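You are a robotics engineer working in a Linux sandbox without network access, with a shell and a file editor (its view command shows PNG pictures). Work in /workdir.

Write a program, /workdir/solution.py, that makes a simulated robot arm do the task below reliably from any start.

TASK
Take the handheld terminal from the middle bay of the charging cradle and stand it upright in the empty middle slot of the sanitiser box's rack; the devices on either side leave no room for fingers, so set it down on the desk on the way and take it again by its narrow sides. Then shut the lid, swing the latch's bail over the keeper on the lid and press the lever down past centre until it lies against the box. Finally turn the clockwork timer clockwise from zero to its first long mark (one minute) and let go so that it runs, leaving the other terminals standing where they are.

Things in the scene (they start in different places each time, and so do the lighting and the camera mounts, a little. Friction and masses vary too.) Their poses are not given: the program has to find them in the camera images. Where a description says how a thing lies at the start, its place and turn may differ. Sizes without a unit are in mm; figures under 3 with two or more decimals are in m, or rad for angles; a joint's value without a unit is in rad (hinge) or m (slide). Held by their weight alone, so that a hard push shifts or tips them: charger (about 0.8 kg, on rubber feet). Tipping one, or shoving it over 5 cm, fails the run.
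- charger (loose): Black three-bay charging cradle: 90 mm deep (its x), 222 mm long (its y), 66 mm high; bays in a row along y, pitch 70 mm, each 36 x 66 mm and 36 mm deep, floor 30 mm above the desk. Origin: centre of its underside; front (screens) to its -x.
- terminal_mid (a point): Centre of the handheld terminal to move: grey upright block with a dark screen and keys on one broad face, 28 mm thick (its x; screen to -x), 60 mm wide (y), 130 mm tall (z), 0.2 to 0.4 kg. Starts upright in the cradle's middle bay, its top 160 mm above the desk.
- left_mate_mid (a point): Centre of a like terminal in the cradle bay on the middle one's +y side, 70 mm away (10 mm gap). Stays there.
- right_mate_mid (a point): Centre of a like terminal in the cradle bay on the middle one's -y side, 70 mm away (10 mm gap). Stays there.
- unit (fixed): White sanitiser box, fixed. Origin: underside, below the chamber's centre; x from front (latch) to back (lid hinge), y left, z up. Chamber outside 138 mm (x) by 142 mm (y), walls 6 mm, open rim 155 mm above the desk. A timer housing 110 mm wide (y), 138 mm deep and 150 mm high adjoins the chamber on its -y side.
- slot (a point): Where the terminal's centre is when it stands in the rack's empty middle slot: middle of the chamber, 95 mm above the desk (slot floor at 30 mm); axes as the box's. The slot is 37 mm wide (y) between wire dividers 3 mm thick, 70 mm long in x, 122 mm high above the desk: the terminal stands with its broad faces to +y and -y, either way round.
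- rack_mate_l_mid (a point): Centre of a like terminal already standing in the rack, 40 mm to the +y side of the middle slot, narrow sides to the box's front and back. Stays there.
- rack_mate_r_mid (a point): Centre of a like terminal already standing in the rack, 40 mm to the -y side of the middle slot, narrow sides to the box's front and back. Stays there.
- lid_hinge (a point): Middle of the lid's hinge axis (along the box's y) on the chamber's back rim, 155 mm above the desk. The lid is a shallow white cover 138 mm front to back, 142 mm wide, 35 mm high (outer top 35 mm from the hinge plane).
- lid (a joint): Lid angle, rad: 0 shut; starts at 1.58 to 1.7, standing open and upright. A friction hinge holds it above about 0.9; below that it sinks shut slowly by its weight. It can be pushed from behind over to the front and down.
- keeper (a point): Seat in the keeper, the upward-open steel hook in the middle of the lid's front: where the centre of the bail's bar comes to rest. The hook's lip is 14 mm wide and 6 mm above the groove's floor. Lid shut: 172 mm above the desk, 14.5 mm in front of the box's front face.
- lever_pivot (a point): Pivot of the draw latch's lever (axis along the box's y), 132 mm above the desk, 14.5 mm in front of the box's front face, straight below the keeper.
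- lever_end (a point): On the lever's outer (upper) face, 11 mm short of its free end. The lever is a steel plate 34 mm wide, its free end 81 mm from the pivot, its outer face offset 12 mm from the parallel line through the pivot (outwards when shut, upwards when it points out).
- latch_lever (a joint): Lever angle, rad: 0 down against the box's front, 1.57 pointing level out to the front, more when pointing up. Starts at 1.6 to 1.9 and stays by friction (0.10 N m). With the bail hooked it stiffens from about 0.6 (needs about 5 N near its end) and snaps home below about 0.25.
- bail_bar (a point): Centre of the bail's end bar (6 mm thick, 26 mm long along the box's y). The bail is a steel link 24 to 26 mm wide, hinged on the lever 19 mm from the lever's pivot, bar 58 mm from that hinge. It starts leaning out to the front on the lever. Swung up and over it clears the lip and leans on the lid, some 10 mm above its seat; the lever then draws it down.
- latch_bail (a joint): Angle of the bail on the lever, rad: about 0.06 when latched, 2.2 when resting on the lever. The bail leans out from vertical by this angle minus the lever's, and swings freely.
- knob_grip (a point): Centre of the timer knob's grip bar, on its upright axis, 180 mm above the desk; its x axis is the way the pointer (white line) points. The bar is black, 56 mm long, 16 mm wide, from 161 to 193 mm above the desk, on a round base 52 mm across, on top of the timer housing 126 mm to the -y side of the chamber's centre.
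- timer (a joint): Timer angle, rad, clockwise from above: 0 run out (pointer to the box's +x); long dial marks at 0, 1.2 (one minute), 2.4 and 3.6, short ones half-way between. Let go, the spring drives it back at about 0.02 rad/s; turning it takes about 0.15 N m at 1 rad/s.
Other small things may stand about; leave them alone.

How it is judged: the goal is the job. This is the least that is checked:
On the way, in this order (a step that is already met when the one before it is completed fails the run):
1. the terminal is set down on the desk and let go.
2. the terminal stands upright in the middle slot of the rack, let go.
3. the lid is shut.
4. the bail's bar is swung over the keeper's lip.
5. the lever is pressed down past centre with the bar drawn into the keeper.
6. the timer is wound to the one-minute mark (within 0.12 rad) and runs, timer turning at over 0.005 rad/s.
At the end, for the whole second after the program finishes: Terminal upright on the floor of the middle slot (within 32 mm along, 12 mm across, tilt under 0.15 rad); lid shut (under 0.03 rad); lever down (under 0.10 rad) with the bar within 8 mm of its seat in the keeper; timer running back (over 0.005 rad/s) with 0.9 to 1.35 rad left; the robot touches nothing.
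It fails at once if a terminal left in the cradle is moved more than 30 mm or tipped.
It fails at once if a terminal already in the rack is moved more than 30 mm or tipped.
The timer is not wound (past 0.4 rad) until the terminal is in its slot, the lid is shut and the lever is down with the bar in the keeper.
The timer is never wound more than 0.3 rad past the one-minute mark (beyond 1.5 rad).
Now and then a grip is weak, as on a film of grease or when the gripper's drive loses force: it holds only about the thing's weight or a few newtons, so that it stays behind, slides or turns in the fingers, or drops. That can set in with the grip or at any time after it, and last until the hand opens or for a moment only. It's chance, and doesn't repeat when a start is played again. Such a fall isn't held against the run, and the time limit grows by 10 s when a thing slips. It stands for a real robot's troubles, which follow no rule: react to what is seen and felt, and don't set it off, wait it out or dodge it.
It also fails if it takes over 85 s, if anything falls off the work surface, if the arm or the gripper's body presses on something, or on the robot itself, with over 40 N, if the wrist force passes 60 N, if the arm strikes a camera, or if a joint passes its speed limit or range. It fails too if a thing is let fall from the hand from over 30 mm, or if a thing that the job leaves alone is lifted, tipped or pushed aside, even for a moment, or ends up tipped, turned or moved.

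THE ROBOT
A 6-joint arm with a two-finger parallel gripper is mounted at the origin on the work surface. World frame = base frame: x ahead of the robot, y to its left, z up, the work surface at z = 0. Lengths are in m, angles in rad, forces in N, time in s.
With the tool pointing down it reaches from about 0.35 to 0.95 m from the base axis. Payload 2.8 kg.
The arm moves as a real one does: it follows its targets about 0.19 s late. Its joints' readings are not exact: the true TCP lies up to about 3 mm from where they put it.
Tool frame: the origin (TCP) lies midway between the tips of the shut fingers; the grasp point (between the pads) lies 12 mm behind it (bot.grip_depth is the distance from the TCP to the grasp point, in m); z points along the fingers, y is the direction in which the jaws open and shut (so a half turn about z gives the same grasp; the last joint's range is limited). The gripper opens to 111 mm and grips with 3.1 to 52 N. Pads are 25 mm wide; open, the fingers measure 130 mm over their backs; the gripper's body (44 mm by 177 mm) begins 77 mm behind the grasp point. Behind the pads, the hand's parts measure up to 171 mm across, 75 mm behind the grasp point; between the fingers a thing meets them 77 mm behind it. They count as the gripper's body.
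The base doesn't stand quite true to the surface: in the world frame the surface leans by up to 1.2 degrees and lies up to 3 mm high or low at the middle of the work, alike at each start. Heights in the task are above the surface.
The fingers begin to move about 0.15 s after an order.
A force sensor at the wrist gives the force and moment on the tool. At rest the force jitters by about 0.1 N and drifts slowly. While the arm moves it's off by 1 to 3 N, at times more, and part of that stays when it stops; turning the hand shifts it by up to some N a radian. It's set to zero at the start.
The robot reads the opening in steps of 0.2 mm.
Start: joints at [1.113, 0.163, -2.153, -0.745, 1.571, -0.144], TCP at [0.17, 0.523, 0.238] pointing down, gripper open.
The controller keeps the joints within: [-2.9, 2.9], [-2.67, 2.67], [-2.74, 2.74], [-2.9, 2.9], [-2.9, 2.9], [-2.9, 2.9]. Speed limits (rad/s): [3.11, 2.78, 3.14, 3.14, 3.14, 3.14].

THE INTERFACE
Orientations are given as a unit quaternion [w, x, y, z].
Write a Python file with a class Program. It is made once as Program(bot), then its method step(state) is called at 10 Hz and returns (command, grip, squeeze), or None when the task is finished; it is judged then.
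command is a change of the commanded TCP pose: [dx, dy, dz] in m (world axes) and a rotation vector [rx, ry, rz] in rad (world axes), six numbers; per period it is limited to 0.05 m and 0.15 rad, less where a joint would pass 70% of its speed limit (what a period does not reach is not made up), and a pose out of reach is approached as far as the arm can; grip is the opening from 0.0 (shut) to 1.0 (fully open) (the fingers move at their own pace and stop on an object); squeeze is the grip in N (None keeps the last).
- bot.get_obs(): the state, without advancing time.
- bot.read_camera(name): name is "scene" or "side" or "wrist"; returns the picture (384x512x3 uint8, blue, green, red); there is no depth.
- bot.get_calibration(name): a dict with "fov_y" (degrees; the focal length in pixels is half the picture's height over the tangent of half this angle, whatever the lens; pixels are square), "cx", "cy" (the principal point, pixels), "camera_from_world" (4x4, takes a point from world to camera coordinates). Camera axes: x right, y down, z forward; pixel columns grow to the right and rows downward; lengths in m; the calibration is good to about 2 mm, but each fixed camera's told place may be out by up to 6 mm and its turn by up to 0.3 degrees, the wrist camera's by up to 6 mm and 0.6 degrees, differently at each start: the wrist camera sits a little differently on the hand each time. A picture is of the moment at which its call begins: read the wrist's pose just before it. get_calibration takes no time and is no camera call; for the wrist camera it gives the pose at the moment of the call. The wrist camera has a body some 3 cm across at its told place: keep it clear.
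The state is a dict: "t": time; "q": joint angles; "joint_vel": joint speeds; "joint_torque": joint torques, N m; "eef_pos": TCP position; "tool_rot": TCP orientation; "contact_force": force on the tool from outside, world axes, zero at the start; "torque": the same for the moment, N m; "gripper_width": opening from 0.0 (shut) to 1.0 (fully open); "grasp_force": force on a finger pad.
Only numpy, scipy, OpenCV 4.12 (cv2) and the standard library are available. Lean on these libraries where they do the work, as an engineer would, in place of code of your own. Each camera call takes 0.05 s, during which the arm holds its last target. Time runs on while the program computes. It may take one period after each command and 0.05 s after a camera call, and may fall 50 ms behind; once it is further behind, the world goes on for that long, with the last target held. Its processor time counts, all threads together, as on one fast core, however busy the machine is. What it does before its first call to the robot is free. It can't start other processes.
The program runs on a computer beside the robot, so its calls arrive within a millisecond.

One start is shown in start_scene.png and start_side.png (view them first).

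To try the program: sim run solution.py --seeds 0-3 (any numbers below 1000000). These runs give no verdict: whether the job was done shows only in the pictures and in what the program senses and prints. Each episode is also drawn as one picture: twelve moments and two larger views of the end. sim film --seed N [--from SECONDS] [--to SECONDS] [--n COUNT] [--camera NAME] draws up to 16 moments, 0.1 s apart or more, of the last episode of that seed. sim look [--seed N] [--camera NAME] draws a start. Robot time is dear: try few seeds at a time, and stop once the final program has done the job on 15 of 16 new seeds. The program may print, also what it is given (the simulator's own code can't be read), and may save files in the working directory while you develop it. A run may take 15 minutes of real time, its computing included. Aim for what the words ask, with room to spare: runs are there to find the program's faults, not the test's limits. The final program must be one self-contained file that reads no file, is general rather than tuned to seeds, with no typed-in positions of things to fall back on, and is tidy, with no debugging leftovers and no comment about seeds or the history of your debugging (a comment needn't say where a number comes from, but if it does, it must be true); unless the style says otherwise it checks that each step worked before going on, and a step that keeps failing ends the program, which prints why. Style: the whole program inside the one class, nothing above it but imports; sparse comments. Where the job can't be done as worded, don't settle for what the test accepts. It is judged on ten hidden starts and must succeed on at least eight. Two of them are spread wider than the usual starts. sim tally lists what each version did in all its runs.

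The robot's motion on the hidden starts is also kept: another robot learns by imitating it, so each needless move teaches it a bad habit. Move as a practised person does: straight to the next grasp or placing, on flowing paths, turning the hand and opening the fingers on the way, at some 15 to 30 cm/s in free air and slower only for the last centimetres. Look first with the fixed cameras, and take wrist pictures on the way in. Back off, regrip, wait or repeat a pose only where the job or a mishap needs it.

```bash
cd /workdir; ls -la; sim --help; nproc; python3 -c "import sys,cv2,scipy,numpy;print(sys.version,cv2.__version__,scipy.__version__,numpy.__version__)"
```

View /workdir/start_scene.png

View /workdir/start_side.png

```text
total 580
drwxr-xr-x  3 agent agent   4096 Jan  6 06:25 .
drwxr-xr-x 23 root  root    4096 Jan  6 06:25 ..
drwxr-xr-x  2 agent agent   4096 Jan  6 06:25 pics
-rw-r--r--  1 agent agent 295473 Jan  1  1970 start_scene.png
-rw-r--r--  1 agent agent 281321 Jan  1  1970 start_side.png
usage: sim [-h] {run,look,film,tally} ...

positional arguments:
  {run,look,film,tally}

options:
  -h, --help            show this help message and exit
4
3.13.15 (main, Aug  5 2026, 12:25:43) [GCC 15.3.0] 4.12.0 1.16.1 2.3.5
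```

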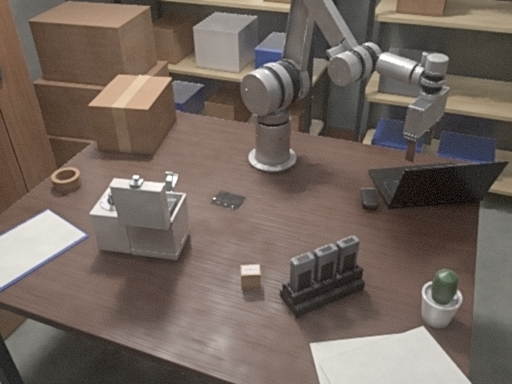

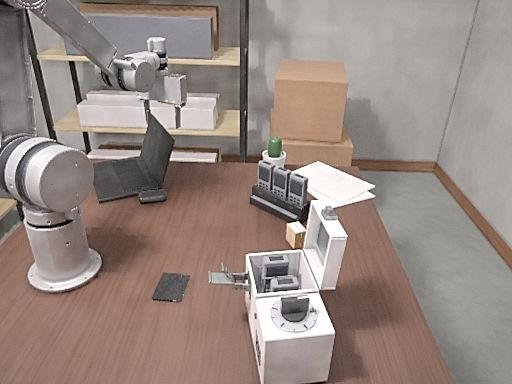

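```bash
cd /workdir; for c in run look film tally; do sim $c --help; done; for s in 0 1 2 3; do sim look --seed $s; done; ls -la pics; sim tally
```

```text
usage: sim run [-h] [--seeds SEEDS] [--film] program

positional arguments:
  program

options:
  -h, --help     show this help message and exit
  --seeds SEEDS
  --film
usage: sim look [-h] [--seed SEED] [--camera CAMERA]

options:
  -h, --help       show this help message and exit
  --seed SEED
  --camera CAMERA
usage: sim film [-h] [--seed SEED] [--from START] [--to STOP] [--n N]
                [--camera CAMERA]

options:
  -h, --help       show this help message and exit
  --seed SEED
  --from START
  --to STOP
  --n N
  --camera CAMERA
usage: sim tally [-h] [program]

positional arguments:
  program

options:
  -h, --help  show this help message and exit
picture: /workdir/pics/look_1.png
picture: /workdir/pics/look_2.png
picture: /workdir/pics/look_3.png
picture: /workdir/pics/look_4.png
total 1168
drwxr-xr-x 2 agent agent   4096 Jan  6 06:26 .
drwxr-xr-x 3 agent agent   4096 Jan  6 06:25 ..
-rw-r--r-- 1 agent agent 295728 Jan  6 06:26 look_1.png
-rw-r--r-- 1 agent agent 300045 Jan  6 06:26 look_2.png
-rw-r--r-- 1 agent agent 293833 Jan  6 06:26 look_3.png
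-rw-r--r-- 1 agent agent 289278 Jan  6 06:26 look_4.png
no runs yet
```

```bash
cd /workdir; for s in 4 5 6 7 8 9 10 11; do sim look --seed $s; done;  for s in 0 1 2 3 4 5 6 7 8 9 10 11; do sim look --seed $s --camera side; done; sim look --seed 0 --camera wrist; python3 -c "
import cv2,numpy as np
for n,o in (('a',1),('b',13)):
  im=[cv2.imread(f'pics/look_{i}.png') for i in range(o,o+12)]
  print(im[0].shape)
  cv2.imwrite(f'm{n}.png',np.vstack([np.hstack(im[i:i+3]) for i in range(0,12,3)]))
"
```

View /workdir/ma.png

View /workdir/mb.png

View /workdir/pics/look_25.png

```text
picture: /workdir/pics/look_5.png
picture: /workdir/pics/look_6.png
picture: /workdir/pics/look_7.png
picture: /workdir/pics/look_8.png
picture: /workdir/pics/look_9.png
picture: /workdir/pics/look_10.png
picture: /workdir/pics/look_11.png
picture: /workdir/pics/look_12.png
picture: /workdir/pics/look_13.png
picture: /workdir/pics/look_14.png
picture: /workdir/pics/look_15.png
picture: /workdir/pics/look_16.png
picture: /workdir/pics/look_17.png
picture: /workdir/pics/look_18.png
picture: /workdir/pics/look_19.png
picture: /workdir/pics/look_20.png
picture: /workdir/pics/look_21.png
picture: /workdir/pics/look_22.png
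picture: /workdir/pics/look_23.png
picture: /workdir/pics/look_24.png
picture: /workdir/pics/look_25.png
(384, 512, 3)
(384, 512, 3)
```

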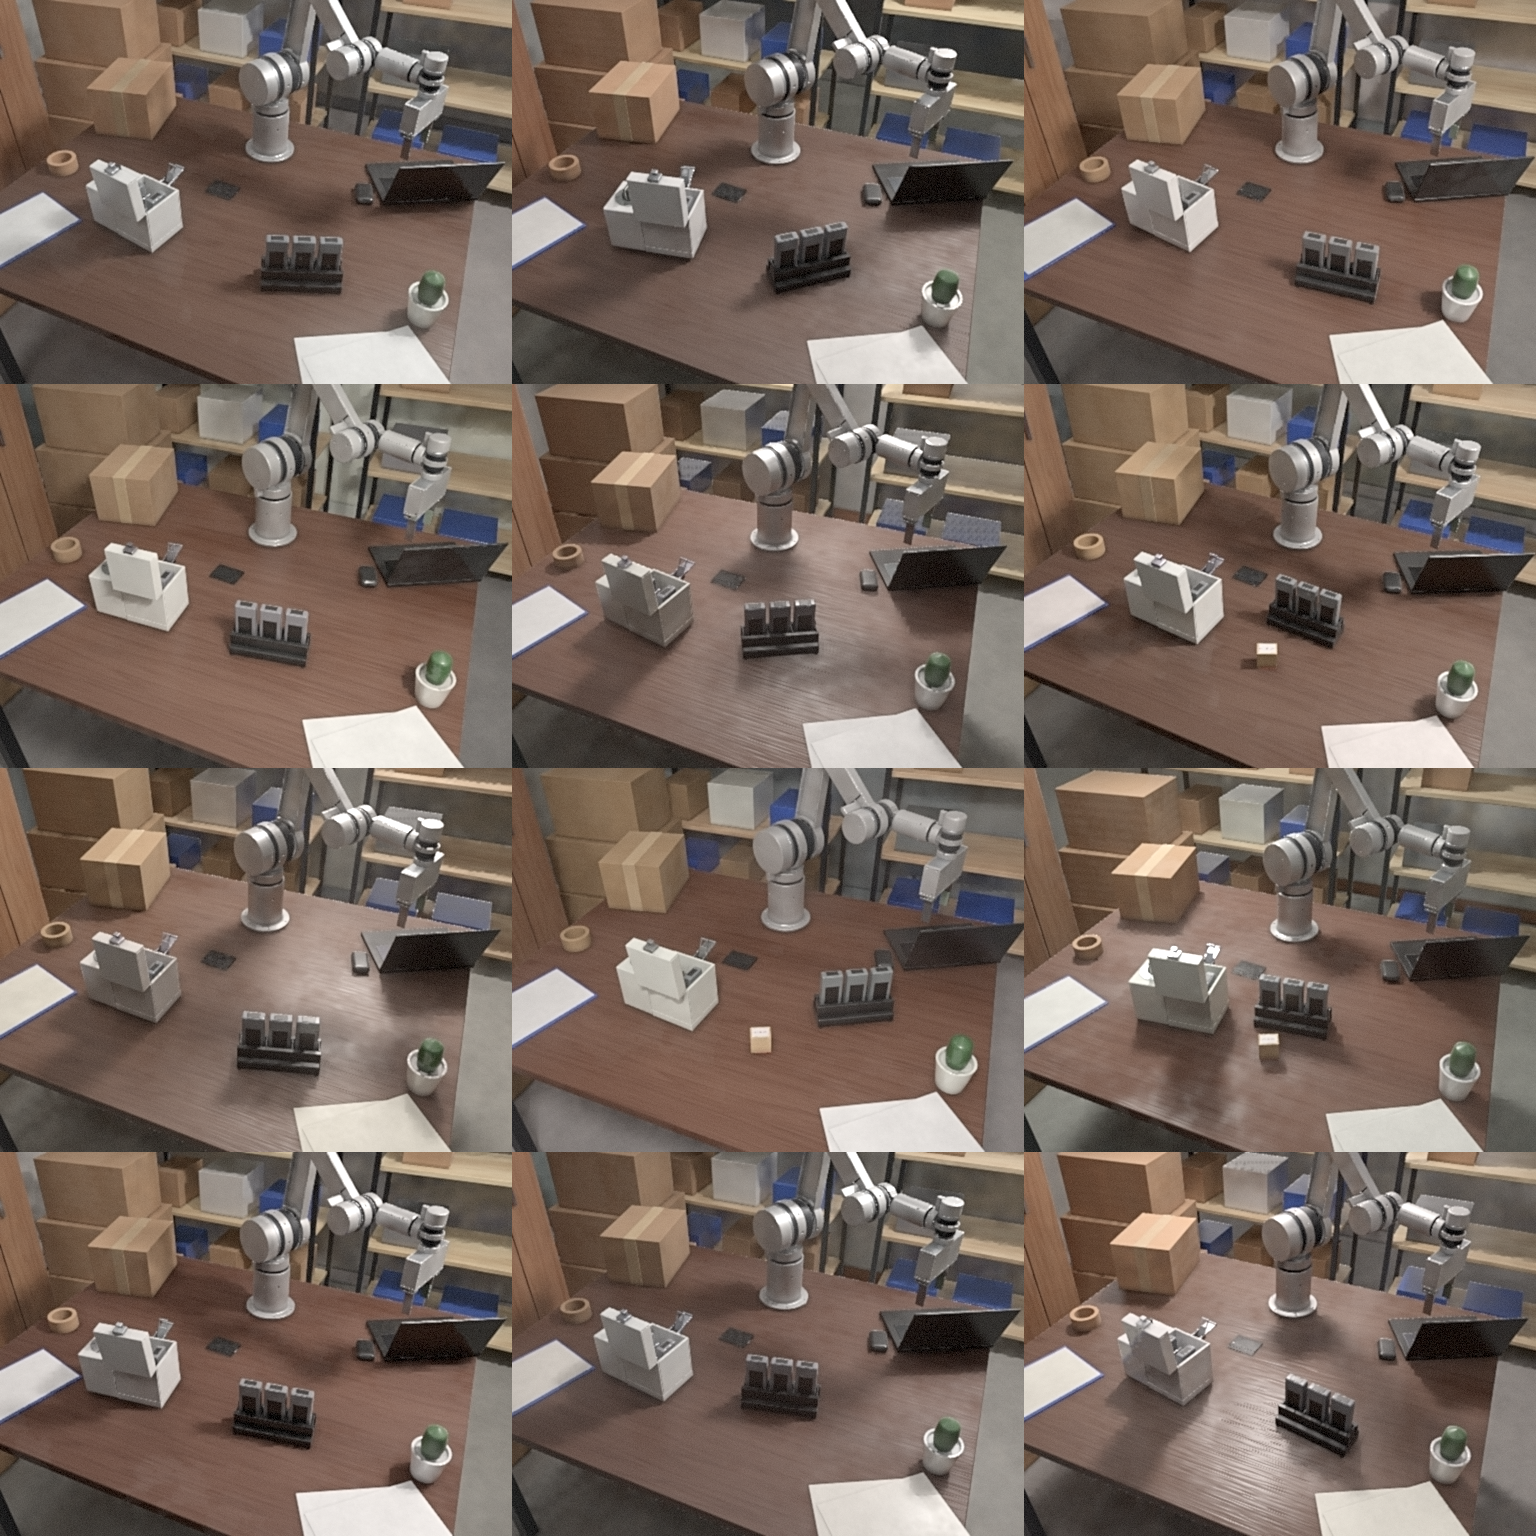

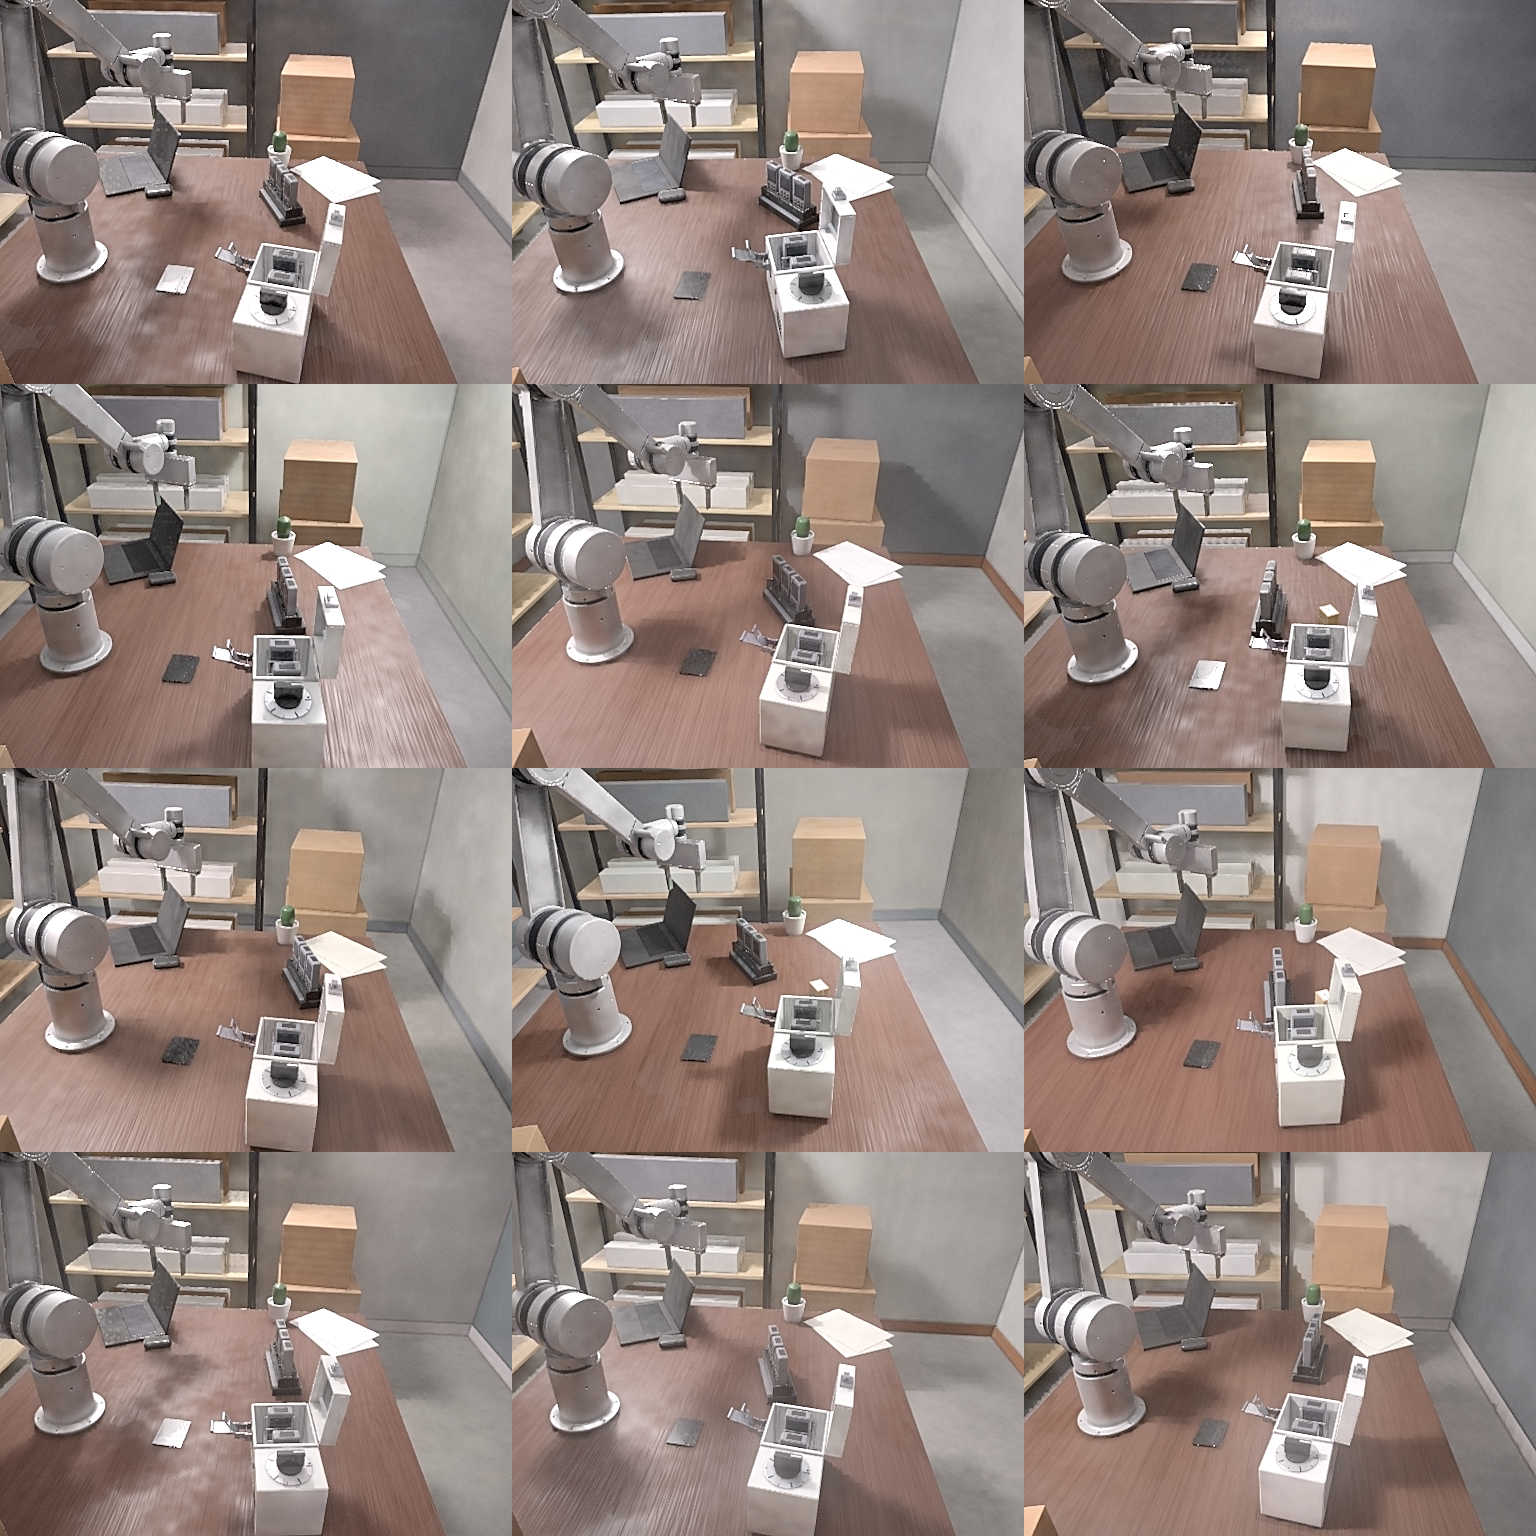

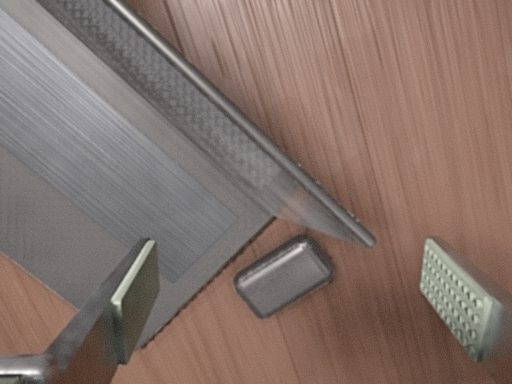

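```bash
cd /workdir; mkdir -p data dev; cat > dev/grab.py <<'E'
import numpy as np, pickle, time, os
class Program:
    def __init__(s,bot):
        s.bot=bot
        d={'obs':bot.get_obs(),'gd':bot.grip_depth}
        for n in ('scene','side','wrist'):
            d[n]=(bot.get_calibration(n),bot.read_camera(n))
        k=len([f for f in os.listdir('/workdir/data') if f.startswith('start')])
        pickle.dump(d,open(f'/workdir/data/start_{time.time():.3f}.pkl','wb'))
        np.set_printoptions(precision=4,suppress=True)
        if k==0:
            print(d['obs'],d['gd'])
            for n in ('scene','side','wrist'): print(n,d[n][0])
    def step(s,st): return None
E
time sim run dev/grab.py --seeds 0-0; ls data
```

```text
seed 0: ran (1.45 s)
  peaks (forces smoothed over 0.04 s; joint_speed as a share of its limit): {'wrist_N': 0.02, 'joint_speed': 0.0}
  printed:
    {'t': 0.0, 'q': array([ 1.1126,  0.1631, -2.1538, -0.7445,  1.5708, -0.1445]), 'joint_vel': array([ 0.0016, -0.0011, -0.0033, -0.0018, -0.0031,  0.0001]), 'joint_torque': array([  0.2539, -30.5834,  22.2246,  -4.3582,   0.0104,   0.0016]), 'eef_pos': array([0.1696, 0.5227, 0.2379]), 'tool_rot': array([ 0.0004,  0.8089,  0.5879, -0.0007]), 'contact_force': array([0., 0., 0.]), 'torque': array([-0.0001, -0.0012,  0.0007]), 'grasp_force': 0.0, 'gripper_width': 0.9998377793799567} 0.0115
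    scene {'fov_y': 41.48495130385953, 'cx': 246.46046858987057, 'cy': 195.45651891772653, 'camera_from_world': array([[-0.4022,  0.9155,  0.0077,  0.0805],
           [ 0.569 ,  0.2566, -0.7813, -0.1708],
           [-0.7173, -0.3099, -0.6241,  1.9514],
           [ 0.    ,  0.    ,  0.    ,  1.    ]])}
    side {'fov_y': 50.6724840124768, 'cx': 257.263849046779, 'cy': 190.89636349887894, 'camera_from_world': array([[ 0.9988,  0.0453,  0.0199, -0.5193],
           [ 0.0393, -0.4829, -0.8748,  0.1998],
           [-0.03  ,  0.8745, -0.4841,  1.1482],
           [ 0.    ,  0.    ,  0.    ,  1.    ]])}
    wrist {'fov_y': 49.48292574321693, 'cx': 260.23723723303664, 'cy': 185.31612908226177, 'camera_from_world': array([[ 0.9512, -0.3086, -0.    ,  0.0105],
           [-0.2969, -0.9153,  0.272 ,  0.494 ],
           [-0.0839, -0.2587, -0.9623,  0.5559],
           [ 0.    ,  0.    ,  0.    ,  1.    ]])}
1 run
start_1799216815.522.pkl

real	0m1.697s
user	0m0.031s
sys	0m0.008s
```

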